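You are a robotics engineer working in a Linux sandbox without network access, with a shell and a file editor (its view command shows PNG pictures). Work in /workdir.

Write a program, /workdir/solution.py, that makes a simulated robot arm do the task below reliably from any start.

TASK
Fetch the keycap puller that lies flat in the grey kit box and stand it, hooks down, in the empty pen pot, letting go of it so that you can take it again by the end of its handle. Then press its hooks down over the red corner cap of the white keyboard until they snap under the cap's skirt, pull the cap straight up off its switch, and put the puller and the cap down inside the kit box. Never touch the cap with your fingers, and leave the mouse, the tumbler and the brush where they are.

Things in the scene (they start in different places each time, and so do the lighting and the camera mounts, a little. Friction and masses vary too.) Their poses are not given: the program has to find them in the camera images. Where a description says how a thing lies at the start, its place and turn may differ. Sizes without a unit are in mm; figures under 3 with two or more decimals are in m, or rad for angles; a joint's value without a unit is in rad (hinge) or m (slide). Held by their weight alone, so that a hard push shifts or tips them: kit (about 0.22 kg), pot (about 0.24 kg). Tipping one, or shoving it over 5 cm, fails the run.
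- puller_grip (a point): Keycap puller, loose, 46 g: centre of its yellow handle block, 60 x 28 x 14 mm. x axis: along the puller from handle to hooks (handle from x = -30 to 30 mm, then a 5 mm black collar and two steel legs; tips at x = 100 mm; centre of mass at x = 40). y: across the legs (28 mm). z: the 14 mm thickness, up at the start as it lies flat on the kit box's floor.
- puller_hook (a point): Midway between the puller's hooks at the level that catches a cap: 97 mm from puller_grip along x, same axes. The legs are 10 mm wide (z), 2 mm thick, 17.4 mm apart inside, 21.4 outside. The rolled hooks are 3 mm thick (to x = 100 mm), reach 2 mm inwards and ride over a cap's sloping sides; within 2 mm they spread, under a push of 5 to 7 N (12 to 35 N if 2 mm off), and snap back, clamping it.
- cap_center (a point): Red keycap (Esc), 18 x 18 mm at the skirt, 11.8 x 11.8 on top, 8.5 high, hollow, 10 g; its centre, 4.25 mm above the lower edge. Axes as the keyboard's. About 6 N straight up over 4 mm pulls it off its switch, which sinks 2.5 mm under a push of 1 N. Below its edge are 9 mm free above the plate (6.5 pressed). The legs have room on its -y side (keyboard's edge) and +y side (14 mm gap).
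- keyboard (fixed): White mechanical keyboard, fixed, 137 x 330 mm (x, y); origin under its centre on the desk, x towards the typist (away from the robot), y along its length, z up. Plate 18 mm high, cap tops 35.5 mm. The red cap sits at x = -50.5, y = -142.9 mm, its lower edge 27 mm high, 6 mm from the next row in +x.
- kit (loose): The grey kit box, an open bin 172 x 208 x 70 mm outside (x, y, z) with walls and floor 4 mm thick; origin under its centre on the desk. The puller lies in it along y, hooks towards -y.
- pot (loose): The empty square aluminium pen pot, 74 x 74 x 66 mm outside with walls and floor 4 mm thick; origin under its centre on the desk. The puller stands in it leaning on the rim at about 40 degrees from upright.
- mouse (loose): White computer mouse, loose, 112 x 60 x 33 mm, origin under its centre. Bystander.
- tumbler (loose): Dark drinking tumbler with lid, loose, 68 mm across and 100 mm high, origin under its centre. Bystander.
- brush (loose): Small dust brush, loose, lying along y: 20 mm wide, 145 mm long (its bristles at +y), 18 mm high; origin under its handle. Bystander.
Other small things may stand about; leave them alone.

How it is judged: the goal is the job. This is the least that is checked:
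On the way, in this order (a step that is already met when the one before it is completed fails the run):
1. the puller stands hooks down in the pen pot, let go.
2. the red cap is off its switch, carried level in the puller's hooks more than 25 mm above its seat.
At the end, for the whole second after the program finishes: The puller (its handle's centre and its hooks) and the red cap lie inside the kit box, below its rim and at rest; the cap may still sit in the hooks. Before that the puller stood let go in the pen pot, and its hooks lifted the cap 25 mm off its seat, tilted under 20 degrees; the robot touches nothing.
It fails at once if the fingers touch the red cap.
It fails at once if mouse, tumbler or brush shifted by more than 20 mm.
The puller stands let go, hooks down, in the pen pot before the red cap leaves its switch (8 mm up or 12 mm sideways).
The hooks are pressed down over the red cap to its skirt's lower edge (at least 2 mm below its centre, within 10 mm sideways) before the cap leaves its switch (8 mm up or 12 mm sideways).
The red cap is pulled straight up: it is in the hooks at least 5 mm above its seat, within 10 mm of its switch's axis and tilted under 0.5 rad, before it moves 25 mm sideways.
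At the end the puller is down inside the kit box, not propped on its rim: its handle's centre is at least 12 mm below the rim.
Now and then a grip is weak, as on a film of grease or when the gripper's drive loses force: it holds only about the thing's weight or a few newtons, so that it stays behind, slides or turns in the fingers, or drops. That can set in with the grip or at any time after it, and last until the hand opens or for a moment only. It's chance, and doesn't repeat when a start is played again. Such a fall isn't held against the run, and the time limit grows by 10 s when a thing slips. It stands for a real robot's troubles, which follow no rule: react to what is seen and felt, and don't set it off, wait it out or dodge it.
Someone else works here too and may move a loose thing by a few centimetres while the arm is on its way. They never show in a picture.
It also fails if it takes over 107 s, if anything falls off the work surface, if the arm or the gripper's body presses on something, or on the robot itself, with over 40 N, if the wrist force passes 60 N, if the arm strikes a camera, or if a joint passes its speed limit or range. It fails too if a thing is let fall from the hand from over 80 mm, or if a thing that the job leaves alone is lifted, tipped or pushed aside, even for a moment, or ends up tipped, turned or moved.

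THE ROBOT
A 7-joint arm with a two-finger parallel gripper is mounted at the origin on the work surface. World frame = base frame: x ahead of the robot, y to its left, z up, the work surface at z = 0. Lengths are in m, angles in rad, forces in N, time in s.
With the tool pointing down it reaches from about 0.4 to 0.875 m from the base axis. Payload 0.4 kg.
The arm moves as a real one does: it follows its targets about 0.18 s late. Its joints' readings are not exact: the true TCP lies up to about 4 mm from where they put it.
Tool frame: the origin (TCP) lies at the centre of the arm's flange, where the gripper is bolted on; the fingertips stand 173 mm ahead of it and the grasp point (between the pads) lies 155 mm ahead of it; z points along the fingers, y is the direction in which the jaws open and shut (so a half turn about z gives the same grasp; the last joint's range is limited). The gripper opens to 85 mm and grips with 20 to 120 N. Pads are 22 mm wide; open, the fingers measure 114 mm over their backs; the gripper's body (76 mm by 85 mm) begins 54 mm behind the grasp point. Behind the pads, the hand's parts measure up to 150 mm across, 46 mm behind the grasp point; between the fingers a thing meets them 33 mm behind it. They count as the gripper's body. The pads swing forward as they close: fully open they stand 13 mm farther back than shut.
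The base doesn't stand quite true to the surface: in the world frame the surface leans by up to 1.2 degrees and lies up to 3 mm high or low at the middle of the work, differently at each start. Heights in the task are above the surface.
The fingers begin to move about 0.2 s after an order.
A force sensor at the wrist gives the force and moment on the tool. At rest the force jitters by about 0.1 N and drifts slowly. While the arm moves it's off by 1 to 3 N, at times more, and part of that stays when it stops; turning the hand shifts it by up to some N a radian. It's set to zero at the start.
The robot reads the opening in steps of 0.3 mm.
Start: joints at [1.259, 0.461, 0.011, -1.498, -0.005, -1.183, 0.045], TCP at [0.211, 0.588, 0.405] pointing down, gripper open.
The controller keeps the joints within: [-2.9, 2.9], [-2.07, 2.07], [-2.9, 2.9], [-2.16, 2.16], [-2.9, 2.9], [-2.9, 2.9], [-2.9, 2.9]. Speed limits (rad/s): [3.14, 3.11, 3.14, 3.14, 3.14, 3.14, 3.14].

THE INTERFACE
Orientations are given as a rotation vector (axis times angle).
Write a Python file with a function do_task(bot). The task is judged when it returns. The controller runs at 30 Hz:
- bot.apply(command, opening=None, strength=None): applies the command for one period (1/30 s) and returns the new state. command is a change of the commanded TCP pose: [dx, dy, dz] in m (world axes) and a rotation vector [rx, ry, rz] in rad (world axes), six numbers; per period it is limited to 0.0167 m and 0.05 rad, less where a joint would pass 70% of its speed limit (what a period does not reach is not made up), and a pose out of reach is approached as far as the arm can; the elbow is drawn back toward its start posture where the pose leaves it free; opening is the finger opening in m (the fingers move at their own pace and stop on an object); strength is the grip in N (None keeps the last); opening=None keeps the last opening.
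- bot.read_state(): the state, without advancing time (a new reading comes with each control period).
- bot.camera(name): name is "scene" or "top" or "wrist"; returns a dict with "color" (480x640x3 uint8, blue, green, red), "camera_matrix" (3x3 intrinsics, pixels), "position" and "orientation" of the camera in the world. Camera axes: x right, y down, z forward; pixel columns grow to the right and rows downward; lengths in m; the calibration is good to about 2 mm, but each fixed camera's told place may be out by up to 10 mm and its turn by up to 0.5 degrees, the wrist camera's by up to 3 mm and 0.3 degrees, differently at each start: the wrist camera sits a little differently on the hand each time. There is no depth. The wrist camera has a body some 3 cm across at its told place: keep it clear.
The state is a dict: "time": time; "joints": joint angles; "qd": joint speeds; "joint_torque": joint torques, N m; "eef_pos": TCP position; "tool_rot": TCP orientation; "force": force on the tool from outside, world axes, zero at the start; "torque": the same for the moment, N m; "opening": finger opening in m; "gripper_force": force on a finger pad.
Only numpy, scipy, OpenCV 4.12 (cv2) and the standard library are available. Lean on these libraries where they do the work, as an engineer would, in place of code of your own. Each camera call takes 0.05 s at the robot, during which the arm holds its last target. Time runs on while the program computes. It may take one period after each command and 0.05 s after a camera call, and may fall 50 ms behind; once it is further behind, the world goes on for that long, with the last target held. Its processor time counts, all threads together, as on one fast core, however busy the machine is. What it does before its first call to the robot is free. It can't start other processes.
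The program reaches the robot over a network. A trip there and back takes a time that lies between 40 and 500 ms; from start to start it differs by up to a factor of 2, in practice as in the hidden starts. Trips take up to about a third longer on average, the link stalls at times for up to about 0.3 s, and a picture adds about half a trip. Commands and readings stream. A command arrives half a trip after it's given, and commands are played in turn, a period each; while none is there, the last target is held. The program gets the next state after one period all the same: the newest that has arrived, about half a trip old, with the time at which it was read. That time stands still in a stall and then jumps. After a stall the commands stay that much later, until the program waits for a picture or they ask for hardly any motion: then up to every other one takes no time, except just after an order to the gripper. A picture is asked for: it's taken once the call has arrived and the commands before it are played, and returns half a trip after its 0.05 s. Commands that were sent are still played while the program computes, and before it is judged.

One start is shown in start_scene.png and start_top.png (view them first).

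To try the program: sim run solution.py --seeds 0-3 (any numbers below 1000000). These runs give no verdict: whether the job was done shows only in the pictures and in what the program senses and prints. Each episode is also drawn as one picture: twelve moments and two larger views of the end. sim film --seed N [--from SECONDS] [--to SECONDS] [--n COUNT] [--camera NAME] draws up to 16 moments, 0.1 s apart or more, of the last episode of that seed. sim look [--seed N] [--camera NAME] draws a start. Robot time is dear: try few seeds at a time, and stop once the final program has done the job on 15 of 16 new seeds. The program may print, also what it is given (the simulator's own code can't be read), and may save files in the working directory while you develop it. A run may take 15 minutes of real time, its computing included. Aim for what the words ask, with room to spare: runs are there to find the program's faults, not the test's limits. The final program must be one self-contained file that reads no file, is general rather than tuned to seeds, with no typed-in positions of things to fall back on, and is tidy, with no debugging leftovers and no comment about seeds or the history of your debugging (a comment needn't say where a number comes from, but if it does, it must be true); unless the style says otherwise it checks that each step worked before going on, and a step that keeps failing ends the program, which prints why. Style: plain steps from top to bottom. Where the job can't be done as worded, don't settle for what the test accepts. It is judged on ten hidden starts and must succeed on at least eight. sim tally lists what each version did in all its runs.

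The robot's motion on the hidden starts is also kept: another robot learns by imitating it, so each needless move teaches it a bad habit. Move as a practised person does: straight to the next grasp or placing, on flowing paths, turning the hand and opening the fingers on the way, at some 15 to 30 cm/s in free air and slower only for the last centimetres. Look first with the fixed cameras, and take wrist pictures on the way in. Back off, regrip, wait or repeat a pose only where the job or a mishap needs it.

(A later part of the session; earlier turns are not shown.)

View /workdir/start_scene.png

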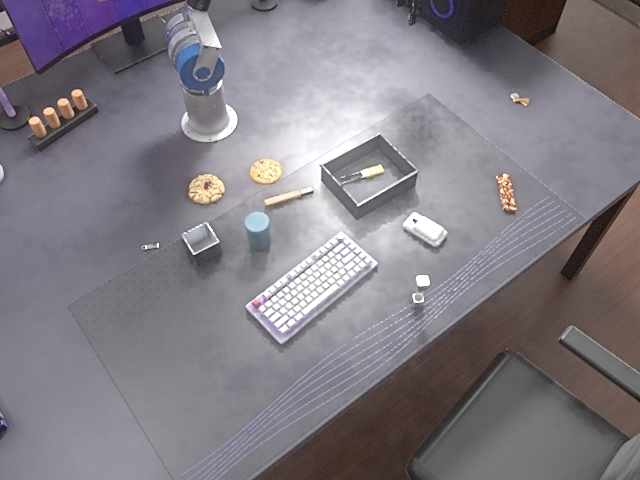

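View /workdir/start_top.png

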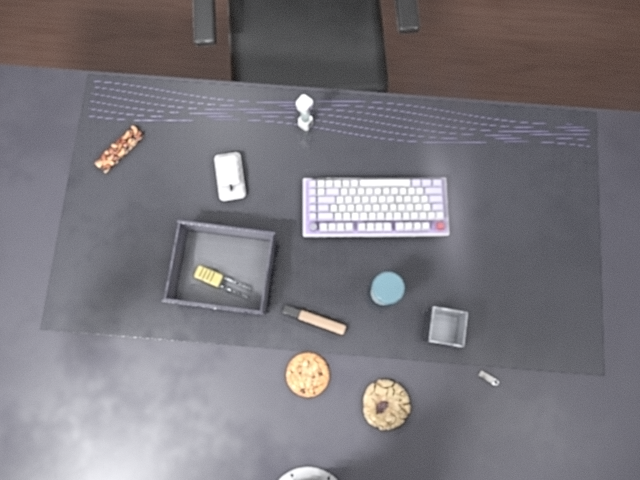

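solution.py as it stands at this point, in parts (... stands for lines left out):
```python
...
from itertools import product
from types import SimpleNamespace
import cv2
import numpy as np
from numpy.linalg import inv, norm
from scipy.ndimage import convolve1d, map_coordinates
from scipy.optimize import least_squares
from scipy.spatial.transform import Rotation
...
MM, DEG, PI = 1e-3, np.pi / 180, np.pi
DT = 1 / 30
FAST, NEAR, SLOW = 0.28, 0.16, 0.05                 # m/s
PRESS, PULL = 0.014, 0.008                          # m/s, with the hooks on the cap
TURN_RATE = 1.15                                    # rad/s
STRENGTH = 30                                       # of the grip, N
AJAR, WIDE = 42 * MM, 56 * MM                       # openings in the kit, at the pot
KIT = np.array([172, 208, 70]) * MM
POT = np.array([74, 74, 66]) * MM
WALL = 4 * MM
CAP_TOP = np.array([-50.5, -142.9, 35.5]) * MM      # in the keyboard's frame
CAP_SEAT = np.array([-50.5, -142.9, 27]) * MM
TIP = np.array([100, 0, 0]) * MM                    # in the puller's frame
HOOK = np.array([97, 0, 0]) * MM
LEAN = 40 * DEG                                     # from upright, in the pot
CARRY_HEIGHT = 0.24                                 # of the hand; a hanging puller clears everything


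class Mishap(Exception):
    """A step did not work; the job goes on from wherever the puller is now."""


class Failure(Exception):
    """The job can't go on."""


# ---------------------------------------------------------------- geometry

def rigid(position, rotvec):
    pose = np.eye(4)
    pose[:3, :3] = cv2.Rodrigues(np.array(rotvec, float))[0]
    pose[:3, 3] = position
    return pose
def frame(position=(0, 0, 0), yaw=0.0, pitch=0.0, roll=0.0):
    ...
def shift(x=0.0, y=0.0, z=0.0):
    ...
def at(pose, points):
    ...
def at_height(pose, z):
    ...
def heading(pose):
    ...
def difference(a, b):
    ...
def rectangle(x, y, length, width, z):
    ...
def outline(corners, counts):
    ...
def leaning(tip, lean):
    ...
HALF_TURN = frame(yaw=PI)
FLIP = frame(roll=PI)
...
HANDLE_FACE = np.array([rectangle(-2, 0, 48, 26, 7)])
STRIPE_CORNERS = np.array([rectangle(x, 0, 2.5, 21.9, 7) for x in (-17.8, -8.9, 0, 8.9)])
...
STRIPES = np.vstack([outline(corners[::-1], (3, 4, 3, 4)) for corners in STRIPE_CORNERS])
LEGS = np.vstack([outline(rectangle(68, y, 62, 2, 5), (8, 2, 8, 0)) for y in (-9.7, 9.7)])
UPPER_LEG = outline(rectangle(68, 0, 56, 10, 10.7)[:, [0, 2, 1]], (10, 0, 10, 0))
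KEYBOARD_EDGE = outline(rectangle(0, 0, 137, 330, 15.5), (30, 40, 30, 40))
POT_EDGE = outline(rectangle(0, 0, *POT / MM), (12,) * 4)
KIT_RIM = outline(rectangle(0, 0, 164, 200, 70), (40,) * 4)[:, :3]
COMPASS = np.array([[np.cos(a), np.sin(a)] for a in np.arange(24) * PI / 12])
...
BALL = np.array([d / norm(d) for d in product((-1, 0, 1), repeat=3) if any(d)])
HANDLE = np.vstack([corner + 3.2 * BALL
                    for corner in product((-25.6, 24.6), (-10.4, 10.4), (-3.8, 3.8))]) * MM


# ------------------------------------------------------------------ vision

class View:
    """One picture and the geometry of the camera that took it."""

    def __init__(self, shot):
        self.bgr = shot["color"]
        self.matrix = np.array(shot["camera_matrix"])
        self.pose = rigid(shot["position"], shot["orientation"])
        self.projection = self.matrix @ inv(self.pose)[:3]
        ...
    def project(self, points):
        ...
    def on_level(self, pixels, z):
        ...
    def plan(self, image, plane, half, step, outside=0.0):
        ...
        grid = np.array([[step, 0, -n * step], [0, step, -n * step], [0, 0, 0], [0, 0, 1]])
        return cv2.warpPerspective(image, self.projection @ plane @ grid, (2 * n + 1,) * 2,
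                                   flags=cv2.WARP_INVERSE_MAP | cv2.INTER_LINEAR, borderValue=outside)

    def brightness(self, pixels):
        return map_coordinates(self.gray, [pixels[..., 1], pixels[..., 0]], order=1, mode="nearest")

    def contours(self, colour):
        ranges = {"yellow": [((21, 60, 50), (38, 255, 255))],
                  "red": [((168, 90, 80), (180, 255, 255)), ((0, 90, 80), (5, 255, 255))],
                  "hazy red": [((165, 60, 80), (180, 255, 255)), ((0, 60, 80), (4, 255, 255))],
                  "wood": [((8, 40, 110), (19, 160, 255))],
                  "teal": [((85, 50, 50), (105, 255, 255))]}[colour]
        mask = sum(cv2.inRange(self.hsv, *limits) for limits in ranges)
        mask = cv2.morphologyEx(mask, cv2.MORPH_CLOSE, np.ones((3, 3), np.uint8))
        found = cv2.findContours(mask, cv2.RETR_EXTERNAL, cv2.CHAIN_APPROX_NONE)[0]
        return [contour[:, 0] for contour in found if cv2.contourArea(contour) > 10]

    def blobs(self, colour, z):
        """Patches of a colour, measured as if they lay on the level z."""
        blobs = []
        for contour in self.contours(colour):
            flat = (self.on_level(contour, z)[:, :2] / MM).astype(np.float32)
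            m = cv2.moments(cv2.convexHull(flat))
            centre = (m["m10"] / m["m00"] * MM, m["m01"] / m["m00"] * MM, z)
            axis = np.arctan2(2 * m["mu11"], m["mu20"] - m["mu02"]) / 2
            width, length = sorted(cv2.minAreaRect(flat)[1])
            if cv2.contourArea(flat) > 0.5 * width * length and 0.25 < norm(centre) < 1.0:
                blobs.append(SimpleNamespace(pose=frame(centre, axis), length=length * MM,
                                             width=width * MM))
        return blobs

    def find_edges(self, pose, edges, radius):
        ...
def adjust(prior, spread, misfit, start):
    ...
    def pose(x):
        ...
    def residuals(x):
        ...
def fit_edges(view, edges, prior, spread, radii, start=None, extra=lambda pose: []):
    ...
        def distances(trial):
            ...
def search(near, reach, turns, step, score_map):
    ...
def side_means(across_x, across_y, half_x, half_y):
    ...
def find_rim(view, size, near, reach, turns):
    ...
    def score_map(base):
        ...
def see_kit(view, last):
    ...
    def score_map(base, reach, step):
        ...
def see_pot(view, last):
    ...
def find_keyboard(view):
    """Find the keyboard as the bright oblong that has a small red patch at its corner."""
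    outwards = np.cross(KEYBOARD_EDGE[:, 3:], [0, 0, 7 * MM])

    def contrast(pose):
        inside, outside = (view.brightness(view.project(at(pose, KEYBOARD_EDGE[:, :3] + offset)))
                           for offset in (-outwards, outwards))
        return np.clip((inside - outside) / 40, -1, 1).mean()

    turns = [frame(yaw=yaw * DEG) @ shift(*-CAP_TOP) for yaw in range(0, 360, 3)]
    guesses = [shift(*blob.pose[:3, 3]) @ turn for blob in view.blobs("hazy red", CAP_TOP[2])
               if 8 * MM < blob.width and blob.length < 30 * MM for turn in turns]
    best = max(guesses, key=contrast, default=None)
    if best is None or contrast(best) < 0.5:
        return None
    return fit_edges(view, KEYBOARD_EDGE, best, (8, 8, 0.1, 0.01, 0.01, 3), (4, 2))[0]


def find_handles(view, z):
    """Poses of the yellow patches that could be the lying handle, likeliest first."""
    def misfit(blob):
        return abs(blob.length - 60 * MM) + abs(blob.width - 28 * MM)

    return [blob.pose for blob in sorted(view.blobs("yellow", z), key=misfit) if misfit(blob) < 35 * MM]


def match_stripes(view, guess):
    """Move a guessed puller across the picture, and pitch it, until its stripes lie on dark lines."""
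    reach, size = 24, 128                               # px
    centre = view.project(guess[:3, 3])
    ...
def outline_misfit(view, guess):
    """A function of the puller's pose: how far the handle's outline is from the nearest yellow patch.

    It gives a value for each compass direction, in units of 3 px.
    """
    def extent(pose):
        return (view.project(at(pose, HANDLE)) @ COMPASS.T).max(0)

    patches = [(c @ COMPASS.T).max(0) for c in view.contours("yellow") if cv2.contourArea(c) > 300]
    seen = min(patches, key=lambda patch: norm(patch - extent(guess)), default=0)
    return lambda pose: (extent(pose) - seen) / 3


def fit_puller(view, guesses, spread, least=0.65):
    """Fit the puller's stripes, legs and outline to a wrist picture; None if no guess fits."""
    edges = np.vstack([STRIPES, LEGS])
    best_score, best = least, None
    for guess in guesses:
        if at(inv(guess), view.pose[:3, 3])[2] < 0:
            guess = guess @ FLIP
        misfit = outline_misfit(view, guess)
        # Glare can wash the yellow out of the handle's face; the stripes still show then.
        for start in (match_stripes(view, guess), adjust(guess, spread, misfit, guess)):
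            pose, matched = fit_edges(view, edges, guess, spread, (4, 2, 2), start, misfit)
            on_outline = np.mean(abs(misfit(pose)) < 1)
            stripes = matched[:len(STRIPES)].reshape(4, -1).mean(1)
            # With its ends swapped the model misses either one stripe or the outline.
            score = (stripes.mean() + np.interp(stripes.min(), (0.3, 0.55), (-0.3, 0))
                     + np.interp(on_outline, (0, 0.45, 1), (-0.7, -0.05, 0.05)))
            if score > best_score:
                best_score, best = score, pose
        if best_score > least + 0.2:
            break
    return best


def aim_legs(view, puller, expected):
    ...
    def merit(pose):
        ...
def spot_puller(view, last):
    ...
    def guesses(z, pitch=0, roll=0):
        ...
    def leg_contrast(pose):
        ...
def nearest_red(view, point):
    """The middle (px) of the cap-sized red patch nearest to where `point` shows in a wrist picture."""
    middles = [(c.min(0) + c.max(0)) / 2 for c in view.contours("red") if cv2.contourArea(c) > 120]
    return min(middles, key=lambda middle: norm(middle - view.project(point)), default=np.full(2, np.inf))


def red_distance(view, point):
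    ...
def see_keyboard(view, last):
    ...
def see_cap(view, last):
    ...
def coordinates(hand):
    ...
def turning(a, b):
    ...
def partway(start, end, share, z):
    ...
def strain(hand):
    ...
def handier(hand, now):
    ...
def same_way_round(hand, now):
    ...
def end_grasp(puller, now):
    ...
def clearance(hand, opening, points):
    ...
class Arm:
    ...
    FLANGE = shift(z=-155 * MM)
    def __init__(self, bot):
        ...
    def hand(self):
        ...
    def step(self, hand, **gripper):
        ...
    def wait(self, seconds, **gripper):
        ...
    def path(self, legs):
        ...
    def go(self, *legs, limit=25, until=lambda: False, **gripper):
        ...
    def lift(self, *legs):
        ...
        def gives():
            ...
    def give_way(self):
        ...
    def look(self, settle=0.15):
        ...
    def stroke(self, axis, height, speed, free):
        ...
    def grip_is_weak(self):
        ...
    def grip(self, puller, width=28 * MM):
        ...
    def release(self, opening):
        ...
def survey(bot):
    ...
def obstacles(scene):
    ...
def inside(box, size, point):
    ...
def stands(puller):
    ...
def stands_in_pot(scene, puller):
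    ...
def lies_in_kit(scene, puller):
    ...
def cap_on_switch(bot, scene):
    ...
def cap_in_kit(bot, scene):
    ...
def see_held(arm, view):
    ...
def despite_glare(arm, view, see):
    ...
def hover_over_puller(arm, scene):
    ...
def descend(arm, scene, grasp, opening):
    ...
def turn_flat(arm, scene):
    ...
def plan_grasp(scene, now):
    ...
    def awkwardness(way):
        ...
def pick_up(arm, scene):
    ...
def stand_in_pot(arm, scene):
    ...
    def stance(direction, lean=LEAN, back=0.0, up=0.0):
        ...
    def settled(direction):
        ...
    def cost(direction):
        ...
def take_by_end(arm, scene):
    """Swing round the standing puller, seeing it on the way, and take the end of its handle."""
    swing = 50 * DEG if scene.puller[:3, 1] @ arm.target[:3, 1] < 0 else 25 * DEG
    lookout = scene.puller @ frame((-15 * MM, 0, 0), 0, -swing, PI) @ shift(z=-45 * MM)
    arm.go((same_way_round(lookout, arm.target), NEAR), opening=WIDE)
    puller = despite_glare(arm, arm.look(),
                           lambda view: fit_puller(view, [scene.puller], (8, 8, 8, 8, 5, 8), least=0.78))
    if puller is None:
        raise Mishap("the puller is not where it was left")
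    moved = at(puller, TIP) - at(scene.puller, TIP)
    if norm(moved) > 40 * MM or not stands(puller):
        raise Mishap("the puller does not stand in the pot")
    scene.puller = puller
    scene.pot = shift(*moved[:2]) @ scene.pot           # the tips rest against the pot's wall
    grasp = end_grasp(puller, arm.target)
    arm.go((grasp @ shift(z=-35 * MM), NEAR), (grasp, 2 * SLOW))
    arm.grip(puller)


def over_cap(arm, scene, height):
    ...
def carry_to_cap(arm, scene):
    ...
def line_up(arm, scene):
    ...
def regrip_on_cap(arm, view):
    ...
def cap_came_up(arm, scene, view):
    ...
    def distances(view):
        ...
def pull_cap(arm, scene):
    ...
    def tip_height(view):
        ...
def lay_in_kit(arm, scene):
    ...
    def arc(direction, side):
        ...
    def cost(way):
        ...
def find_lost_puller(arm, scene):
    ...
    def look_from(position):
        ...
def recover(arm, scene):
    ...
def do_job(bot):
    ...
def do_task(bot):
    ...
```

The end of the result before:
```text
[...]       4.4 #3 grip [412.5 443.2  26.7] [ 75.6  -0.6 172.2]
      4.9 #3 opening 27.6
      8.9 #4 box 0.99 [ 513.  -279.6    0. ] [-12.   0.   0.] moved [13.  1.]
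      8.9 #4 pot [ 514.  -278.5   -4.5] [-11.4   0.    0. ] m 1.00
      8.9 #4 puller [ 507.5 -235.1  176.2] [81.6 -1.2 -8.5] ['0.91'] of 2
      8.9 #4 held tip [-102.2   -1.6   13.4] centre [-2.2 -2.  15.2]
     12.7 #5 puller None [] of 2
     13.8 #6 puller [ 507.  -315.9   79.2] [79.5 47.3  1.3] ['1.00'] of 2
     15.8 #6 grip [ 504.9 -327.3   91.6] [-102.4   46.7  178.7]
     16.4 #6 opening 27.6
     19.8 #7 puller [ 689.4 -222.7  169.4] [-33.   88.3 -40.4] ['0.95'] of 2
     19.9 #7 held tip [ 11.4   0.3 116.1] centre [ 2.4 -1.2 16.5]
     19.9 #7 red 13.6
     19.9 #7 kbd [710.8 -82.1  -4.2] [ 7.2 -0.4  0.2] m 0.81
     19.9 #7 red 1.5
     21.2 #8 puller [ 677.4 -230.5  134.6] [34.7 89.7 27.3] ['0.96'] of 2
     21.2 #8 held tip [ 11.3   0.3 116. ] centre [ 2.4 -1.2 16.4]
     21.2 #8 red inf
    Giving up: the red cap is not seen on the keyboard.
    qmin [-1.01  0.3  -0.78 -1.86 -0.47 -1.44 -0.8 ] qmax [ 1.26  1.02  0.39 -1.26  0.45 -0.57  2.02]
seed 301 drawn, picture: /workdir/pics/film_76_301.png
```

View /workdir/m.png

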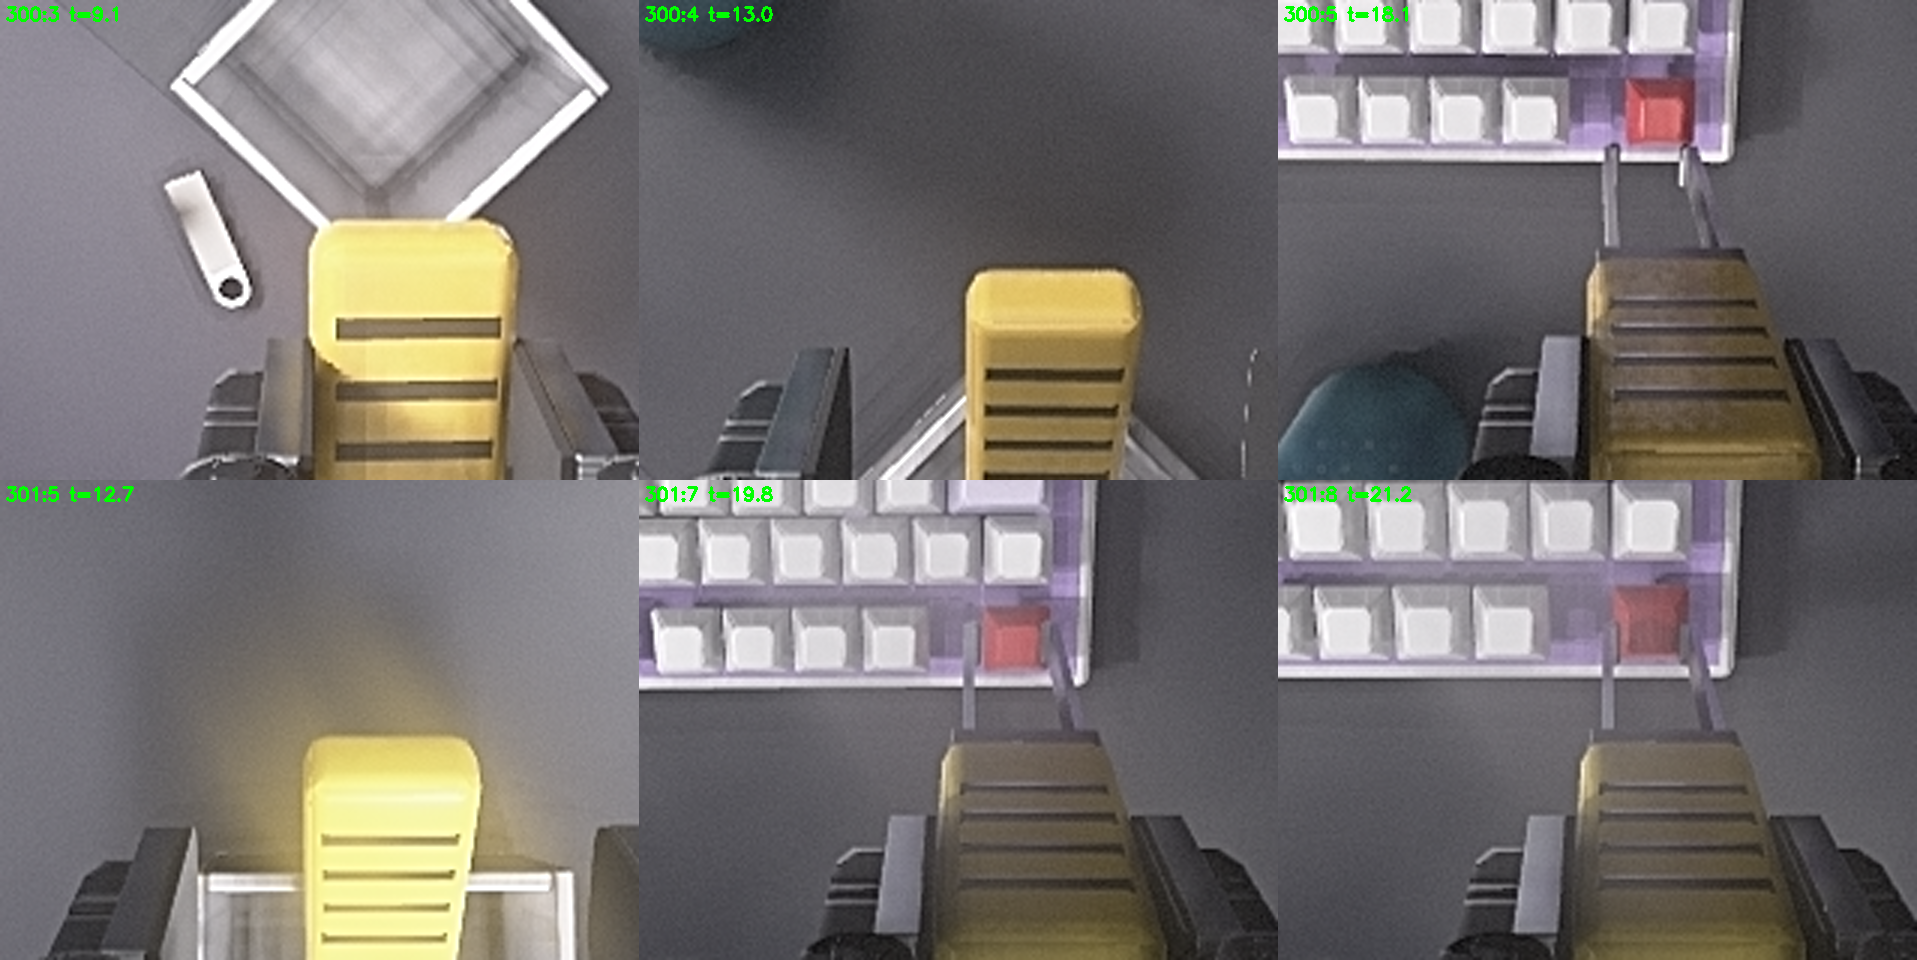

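```bash
cd /workdir && ls d | head -80 | tr '\n' ' '; ls pics | grep -v -e film -e part | tr '\n' ' '; time sim look --seed 400 --camera top; cat > t27.py <<'E'
import pickle,numpy as np
from solution import *
E=np.vstack([STRIPES,LEGS])
P=np.array([(x,y,7) for x in (-22,-13.3,-4.4,4.4,14,19) for y in (-7,0,7)])*MM
def samp(v,pts):
    u=np.round(v.project(pts)).astype(int).clip(0,[639,479]); return cv2.cvtColor(cv2.blur(v.bgr,(3,3)),cv2.COLOR_BGR2HSV)[u[:,1],u[:,0]].astype(int)
for s in '0 2 4 5 6 7 8 10 11 12 13 14 15 16 17 105 206 300 301'.split():
    log,pics,fits=pickle.load(open(f'd/run_{s}.pkl','rb'));out=[];o2=[]
    for x in fits:
        if x[0]<2: continue
        v=View(pics[x[0]][2])
        if len(x[1])==len(E):
            h=samp(v,at(x[3],P)); out.append('%d-%d/%d/%d'%(np.percentile(h[:,0],15),h[:,0].max(),np.percentile(h[:,1],15),np.percentile(h[:,2],15)))
        if len(x[1])==len(KEYBOARD_EDGE):
            o2.append('%d/%d/%d'%tuple(samp(v,at(x[3],[CAP_TOP]))[0]))
    print(s,*out,'\n     cap',*o2)
E
python3 t27.py
```

```text
final_200-203.txt final_204-207.txt final_300-303.txt final_a.txt final_b.txt kin.pkl out_0.txt out_1.txt out_10.txt out_105.txt out_11.txt out_12.txt out_13.txt out_14.txt out_15.txt out_16.txt out_17.txt out_2.txt out_206.txt out_3.txt out_300.txt out_301.txt out_4.txt out_5.txt out_6.txt out_7.txt out_8.txt out_9.txt run_0.pkl run_1.pkl run_10.pkl run_105.pkl run_11.pkl run_12.pkl run_13.pkl run_14.pkl run_15.pkl run_16.pkl run_17.pkl run_2.pkl run_206.pkl run_3.pkl run_300.pkl run_301.pkl run_4.pkl run_5.pkl run_6.pkl run_7.pkl run_8.pkl run_9.pkl run_e0.pkl run_e1.pkl run_r0.pkl run_r1.pkl start_0.pkl start_1.pkl start_10.pkl start_11.pkl start_12.pkl start_13.pkl start_2.pkl start_3.pkl start_4.pkl start_5.pkl start_6.pkl start_7.pkl start_8.pkl start_9.pkl v18.py v20.py look_1.png look_2.png look_3.png look_4.png look_5.png look_6.png look_7.png look_8.png look_9.png picture: /workdir/pics/look_10.png
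0 30-30/83/247 25-30/68/213 30-30/96/247 29-30/98/247 29-30/94/247 30-30/67/247 30-30/32/247 
     cap
2 29-30/92/247 25-26/118/237 27-28/111/245 30-30/77/247 29-30/42/247 13-21/52/98 14-22/54/103 14-22/53/104 28-29/92/247 28-30/78/247 
     cap 0/139/195 0/135/123 178/134/147
4 29-29/92/247 26-30/56/238 30-30/80/247 16-21/50/82 14-22/40/79 13-22/40/80 22-23/116/167 27-30/69/243 
     cap 0/129/210 0/118/145 178/128/143
5 29-29/92/247 24-30/91/220 29-30/58/247 16-22/70/96 17-22/75/99 16-22/69/91 22-27/113/204 26-30/86/238 
     cap 0/149/211 179/152/153 179/152/203
6 28-30/90/244 24-29/111/192 24-24/100/112 17-24/45/96 17-24/45/96 18-24/51/93 29-29/84/247 28-28/102/244 24-30/74/193 28-29/92/246 
     cap 0/130/214 0/128/174 0/133/130
7 29-30/90/247 25-30/76/220 30-30/75/247 18-24/58/91 18-23/56/88 15-23/36/99 19-23/62/88 20-23/65/86 19-24/63/87 28-28/109/243 28-30/83/247 
     cap 0/147/214 0/136/141 0/145/134 0/141/210 178/134/139
8 29-30/77/247 25-29/105/205 25-26/106/128 21-25/67/99 21-24/67/103 21-24/70/103 29-30/67/248 29-30/86/247 
     cap 0/140/210 0/130/139 178/130/159
10 30-30/75/247 27-30/90/189 27-28/119/190 23-26/59/96 20-26/49/92 22-26/53/91 26-27/121/154 30-30/69/247 
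     cap 179/128/211 179/125/135 178/127/131
11 30-30/86/247 28-29/107/214 27-27/115/138 25-27/85/106 25-27/80/103 25-27/78/102 29-30/97/246 29-30/85/246 
     cap 0/139/194 0/141/121 179/128/167
12 30-30/65/247 27-28/119/219 25-26/110/107 26-27/108/218 26-27/108/214 26-27/108/215 28-28/101/241 29-30/60/248 
     cap 179/117/174 179/121/185 179/145/209
13 29-30/87/247 24-29/108/222 23-23/119/146 21-23/83/146 21-23/90/149 21-23/93/149 21-23/93/150 22-23/111/185 29-29/89/247 
     cap 176/57/147 0/133/140 179/142/203 0/161/200
14 29-30/88/247 25-30/95/233 30-30/74/247 20-22/95/142 19-23/90/137 20-22/90/140 26-27/98/245 29-30/81/247 
     cap 179/144/211 179/138/165 179/149/202
15 28-29/107/242 28-29/103/238 25-25/112/161 25-26/97/186 25-26/96/172 25-26/96/171 25-26/102/133 28-29/104/242 
     cap 179/134/198 179/124/173 179/132/191
16 30-30/67/247 26-30/100/222 25-25/107/146 25-26/109/189 25-26/106/184 24-26/105/184 24-25/105/139 30-30/72/247 
     cap 179/139/191 0/128/177 179/141/197
17 29-29/96/247 23-30/69/216 29-29/105/247 16-22/62/98 16-22/62/92 17-22/63/93 23-23/130/154 30-30/67/247 
     cap 0/145/217 179/137/167 178/142/122
105 29-30/82/247 26-30/46/232 30-30/84/247 17-22/50/92 17-23/58/86 17-23/54/86 24-25/123/128 30-30/72/247 
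     cap 0/124/216 0/127/149 179/144/161
206 26-28/90/206 22-29/92/168 26-27/96/243 29-29/71/246 22-28/102/168 26-27/122/241 9-21/37/79 11-21/36/82 11-20/38/82 27-27/96/243 
     cap 179/126/211 178/108/134 174/93/115
300 28-29/85/247 20-26/111/183 20-20/112/140 
     cap
301 29-29/76/247 25-28/79/227 28-30/84/246 14-22/44/90 16-21/44/91 
     cap 178/107/190

real	0m2.920s
user	0m0.032s
sys	0m0.012s
```

```bash
cd /workdir && mkdir -p d/looks && for s in $(seq 400 439); do p=$(sim look --seed $s --camera top | sed 's/picture: //'); cp $p d/looks/top_$s.png; done; cat > t28.py <<'E'
import pickle,numpy as np,glob
from solution import *
shot=pickle.load(open('d/run_17.pkl','rb'))[1][0][2]
ims=[]
for f in sorted(glob.glob('d/looks/top_*.png')):
    im=cv2.imread(f); v=View(dict(shot,color=im))
    h=find_handles(v,.018); k=find_keyboard(v)
    hs=cv2.cvtColor(cv2.blur(im,(3,3)),cv2.COLOR_BGR2HSV)
    def c(p): u=v.project(p).round().astype(int); return hs[u[1],u[0]]
    b=[(round(b.length*1e3),round(b.width*1e3)) for b in v.blobs('yellow',.018)]
    print(f[-7:-4],im.shape,len(h),c(h[0][:3,3]) if h else None,b,None if k is None else c(at(k,CAP_TOP)))
E
python3 t28.py
```

```text
400 (480, 640, 3) 1 [ 24  76 236] [(47, 24)] [176 102 213]
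401 (480, 640, 3) 1 [ 26  78 236] [(60, 25)] [176  97 213]
402 (480, 640, 3) 1 [ 24  83 236] [(64, 35)] [177 107 221]
403 (480, 640, 3) 1 [ 21  78 234] [(57, 25)] [177 109 234]
404 (480, 640, 3) 1 [ 30  72 246] [(56, 30)] [174 100 202]
405 (480, 640, 3) 1 [ 22  92 231] [(67, 37)] [177 103 231]
406 (480, 640, 3) 1 [ 28  76 237] [(51, 25)] [177 116 237]
407 (480, 640, 3) 1 [ 24  80 237] [(55, 25)] [176 110 220]
408 (480, 640, 3) 1 [ 26  84 237] [(57, 26)] [177 110 235]
409 (480, 640, 3) 1 [ 26  79 239] [(55, 26)] [173  98 187]
410 (480, 640, 3) 1 [ 28  76 239] [(57, 23)] [176 105 206]
411 (480, 640, 3) 1 [ 24  89 235] [(67, 29)] [177 100 220]
412 (480, 640, 3) 1 [ 22  88 227] [(63, 29)] [175 106 187]
413 (480, 640, 3) 1 [ 30  67 255] [(39, 20)] [175 104 229]
414 (480, 640, 3) 1 [ 29  69 253] [(57, 27)] [176  96 224]
415 (480, 640, 3) 1 [ 22  87 240] [(62, 26)] [177  96 234]
416 (480, 640, 3) 1 [ 29  68 255] [(52, 28)] [177 109 246]
417 (480, 640, 3) 1 [ 27  69 254] [(57, 23)] [176  97 225]
418 (480, 640, 3) 1 [ 23  83 233] [(15, 11), (63, 29)] [177 112 230]
419 (480, 640, 3) 1 [ 23  70 238] [(45, 22)] [177 104 220]
420 (480, 640, 3) 1 [ 23  90 238] [(65, 31)] [175 109 202]
421 (480, 640, 3) 1 [ 23  82 237] [(63, 36)] [177 108 229]
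422 (480, 640, 3) 1 [ 24  78 245] [(65, 31)] [177 104 209]
423 (480, 640, 3) 1 [ 28  77 243] [(51, 25)] [177 105 228]
424 (480, 640, 3) 1 [ 22  87 243] [(62, 33)] [177 108 237]
425 (480, 640, 3) 1 [ 24  96 210] [(60, 30)] [176  96 218]
426 (480, 640, 3) 1 [ 23  80 240] [(64, 33)] [177 105 219]
427 (480, 640, 3) 1 [ 26  71 253] [(59, 29)] [176 103 245]
428 (480, 640, 3) 1 [ 24  78 246] [(63, 37)] [177 105 211]
429 (480, 640, 3) 1 [ 23  84 236] [(64, 28)] [177 104 229]
430 (480, 640, 3) 1 [ 22  88 214] [(62, 29)] [177 102 210]
431 (480, 640, 3) 1 [ 25  78 250] [(58, 26)] [176 107 238]
432 (480, 640, 3) 1 [ 26  85 190] [(61, 34)] [178  99 231]
433 (480, 640, 3) 1 [ 26  81 237] [(63, 29)] [177 109 226]
434 (480, 640, 3) 1 [ 29  74 252] [(53, 30)] [176 106 241]
435 (480, 640, 3) 1 [ 24  76 247] [(60, 30)] [176 109 202]
436 (480, 640, 3) 1 [ 23  87 188] [(57, 33)] [176  93 222]
437 (480, 640, 3) 1 [ 28  72 253] [(54, 36)] [176 108 233]
438 (480, 640, 3) 1 [ 23  78 249] [(58, 31)] [177 108 224]
439 (480, 640, 3) 1 [ 22  91 208] [(64, 34)] [177 106 230]
```

```bash
cd /workdir && cp solution.py d/v22.py && python3 - <<'E'
s=open('solution.py').read()
def rep(a,b,n=1):
    global s
    assert s.count(a)==n,(a,s.count(a))
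    s=s.replace(a,b)
rep('''CARRY_HEIGHT = 0.24                                 # of the hand; a hanging puller clears everything
''','''CARRY_HEIGHT = 0.24                                 # of the hand; a hanging puller clears everything

COLOURS = {                                         # HSV ranges
    "yellow": [((21, 60, 50), (38, 255, 255))],
    "warm yellow": [((16, 55, 50), (38, 255, 255))],
    "dull yellow": [((6, 26, 45), (38, 255, 255))],
    "glowing yellow": [((18, 25, 225), (38, 255, 255))],
    "red": [((165, 60, 80), (180, 255, 255)), ((0, 60, 80), (4, 255, 255))],
    "wood": [((8, 40, 110), (19, 160, 255))],
    "teal": [((85, 50, 50), (105, 255, 255))],
}
''')
a=s[s.index('    def contours(self, colour):'):s.index('    def blobs(')]
rep(a,'''    def contours(self, colour, least_area=10):
        return patches(sum(cv2.inRange(self.hsv, *limits) for limits in COLOURS[colour]), least_area)

''')
rep('''class View:
''','''def patches(mask, least_area):
    """The outlines of a mask's patches that cover more than `least_area` pixels."""
    mask = cv2.morphologyEx(np.uint8(mask), cv2.MORPH_CLOSE, np.ones((3, 3), np.uint8))
    found = cv2.findContours(mask, cv2.RETR_EXTERNAL, cv2.CHAIN_APPROX_NONE)[0]
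    return [contour[:, 0] for contour in found if cv2.contourArea(contour) > least_area]


class View:
''')
rep('"hazy red"','"red"',3)
rep('''    return [blob.pose for blob in sorted(view.blobs("yellow", z), key=misfit) if misfit(blob) < 35 * MM]
''','''    found = [(misfit(blob) + doubt, blob.pose)
             for colour, doubt in (("yellow", 0), ("glowing yellow", 20 * MM), ("warm yellow", 20 * MM))
             for blob in view.blobs(colour, z)]
    return [pose for error, pose in sorted(found, key=lambda item: item[0]) if error < 38 * MM]
''')
rep('''    patches = [(c @ COMPASS.T).max(0) for c in view.contours("yellow") if cv2.contourArea(c) > 300]
    seen = min(patches, key=lambda patch: norm(patch - extent(guess)), default=0)
''','''    extents = [(contour @ COMPASS.T).max(0) for colour in COLOURS if "yellow" in colour
               for contour in view.contours(colour, 300)]
    seen = min(extents, key=lambda patch: norm(patch - extent(guess)), default=0)
''')
rep('''np.interp(on_outline, (0, 0.45, 1), (-0.7, -0.05, 0.05)))
            if score > best_score:
''','''np.interp(on_outline, (0.3, 0.5, 1), (-0.2, -0.05, 0.05)))
            if score > best_score:
''')
rep('''(8, 8, 8, 8, 5, 8), least=0.78))''','''(8, 8, 8, 8, 5, 8), least=0.72))''')
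rep('''    middles = [(c.min(0) + c.max(0)) / 2 for c in view.contours("red") if cv2.contourArea(c) > 120]
''','''    blue, green, red = cv2.split(cv2.blur(np.float32(view.bgr), (3, 3)))
    redness = red - np.maximum(blue, 3 * green - 2 * blue)      # haze adds to all three alike
    mask = redness > np.maximum(0.35 * cv2.dilate(redness, np.ones((21, 21))), 18)
    middles = [(contour.min(0) + contour.max(0)) / 2 for contour in patches(mask, 120)]
''')
open('solution.py','w').write(s)
E
cat > t29.py <<'E'
import pickle,numpy as np,sys,importlib
from multiprocessing import Pool
from types import SimpleNamespace as N
sys.path.insert(0,'d'); S=importlib.import_module(sys.argv[1]); globals().update({k:v for k,v in vars(S).items() if k[:2]!='__'})
E=np.vstack([STRIPES,LEGS])
AUG={'plain':lambda i:i,'warm':lambda i:i*[.97,.96,1.04],'cool':lambda i:i*[1.05,1.01,.96],'haze':lambda i:i*.8+[42,38,40],'dark':lambda i:i*.75}
def d(p,q): return 999 if p is None else norm(at(p,TIP)-at(q,TIP))*1e3
def one(s):
    log,pics,fits=pickle.load(open(f'd/run_{s}.pkl','rb'));out=[]
    for x in fits:
        if pics[x[0]][0]!='wrist' or (s=='206' and x[0]<4): continue
        for an,f in AUG.items():
            sh=pics[x[0]][2];v=View(dict(sh,color=np.uint8(np.clip(f(sh['color'].astype(float)),0,255))));st=pics[x[0]][3]
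            if len(x[1])==len(KEYBOARD_EDGE):
                import v22
                ref=v22.nearest_red(v22.View(sh),at(x[3],CAP_SEAT)); k,e='R',min(norm(nearest_red(v,at(x[3],CAP_SEAT))-ref),999)
            elif len(x[1])!=len(E): continue
            elif st['opening']<0.033:
                v.hand=rigid(st['eef_pos'],st['tool_rot'])@shift(z=.155)
                a=N(held=inv(v.hand)@x[2]); r=see_held(a,v); k,e='H',d(None if r is None else v.hand@a.held,x[3])
            elif x[3][2,0]<-.5: k,e='P',d(fit_puller(v,[x[2]],(8,8,8,8,5,8),least=.78 if sys.argv[1]=='v22' else .72),x[3])
            else: k,e='S',d(spot_puller(v,frame((*x[3][:2,3],.011))),x[3])
            out.append((k,an,s,x[0],e))
    return out
if __name__=='__main__':
    R=sum(Pool(4).map(one,'0 2 4 5 6 7 8 10 11 12 13 14 15 16 17 105 206 300 301'.split()),[])
    for k,lim in zip('SHPR',(12,5,8,1.6)):
        for an in AUG:
            r=[x for x in R if x[:2]==(k,an)]
            print(k,an,len(r),'med %.1f'%np.median([x[4] for x in r]),'bad:',' '.join('%s:%d=%.0f'%x[2:] for x in r if x[4]>lim)[:230])
E
nproc; echo OLD; python3 t29.py v22; echo NEW; python3 t29.py solution
```

```text
4
OLD
S plain 42 med 0.1 bad: 
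S warm 42 med 0.4 bad: 
S cool 42 med 0.3 bad: 12:9=999
S haze 42 med 0.4 bad: 12:2=999 12:9=999 16:2=999
S dark 42 med 0.2 bad: 
H plain 89 med 0.2 bad: 
H warm 89 med 1.6 bad: 2:10=999 2:11=999 2:12=999 4:5=999 4:6=999 4:7=999 5:5=999 5:6=999 5:7=999 7:6=7 7:7=999 13:5=999 13:6=999 13:7=999 13:8=999 13:9=999 14:5=999 14:6=999 14:7=999 17:5=999 17:6=999 17:7=999 206:9=7 206:11=999 206:12=999 206:13=999 3
H cool 89 med 0.5 bad: 
H haze 89 med 1.3 bad: 2:12=999 5:5=999 5:6=999 5:7=999 7:6=7 14:5=999 14:6=999 14:7=6 17:6=5 17:7=6
H dark 89 med 0.4 bad: 17:7=5
P plain 20 med 0.0 bad: 
P warm 20 med 1.7 bad: 300:4=999
P cool 20 med 0.4 bad: 
P haze 20 med 1.1 bad: 
P dark 20 med 0.2 bad: 
R plain 52 med 0.0 bad: 
R warm 52 med 0.5 bad: 
R cool 52 med 0.5 bad: 
R haze 52 med 0.5 bad: 206:13=7 301:7=999
R dark 52 med 0.5 bad: 8:7=3
NEW
S plain 42 med 0.3 bad: 
S warm 42 med 0.3 bad: 
S cool 42 med 0.4 bad: 
S haze 42 med 0.4 bad: 
S dark 42 med 0.2 bad: 
H plain 89 med 0.5 bad: 105:3=6
H warm 89 med 0.6 bad: 
H cool 89 med 0.5 bad: 
H haze 89 med 0.8 bad: 
H dark 89 med 0.5 bad: 17:7=6
P plain 20 med 0.0 bad: 2:9=11
P warm 20 med 1.5 bad: 2:9=11
P cool 20 med 0.7 bad: 
P haze 20 med 1.7 bad: 
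P dark 20 med 0.2 bad: 
R plain 52 med 0.5 bad: 
R warm 52 med 0.5 bad: 11:7=2
R cool 52 med 0.5 bad: 
R haze 52 med 0.5 bad: 
R dark 52 med 0.5 bad:
```

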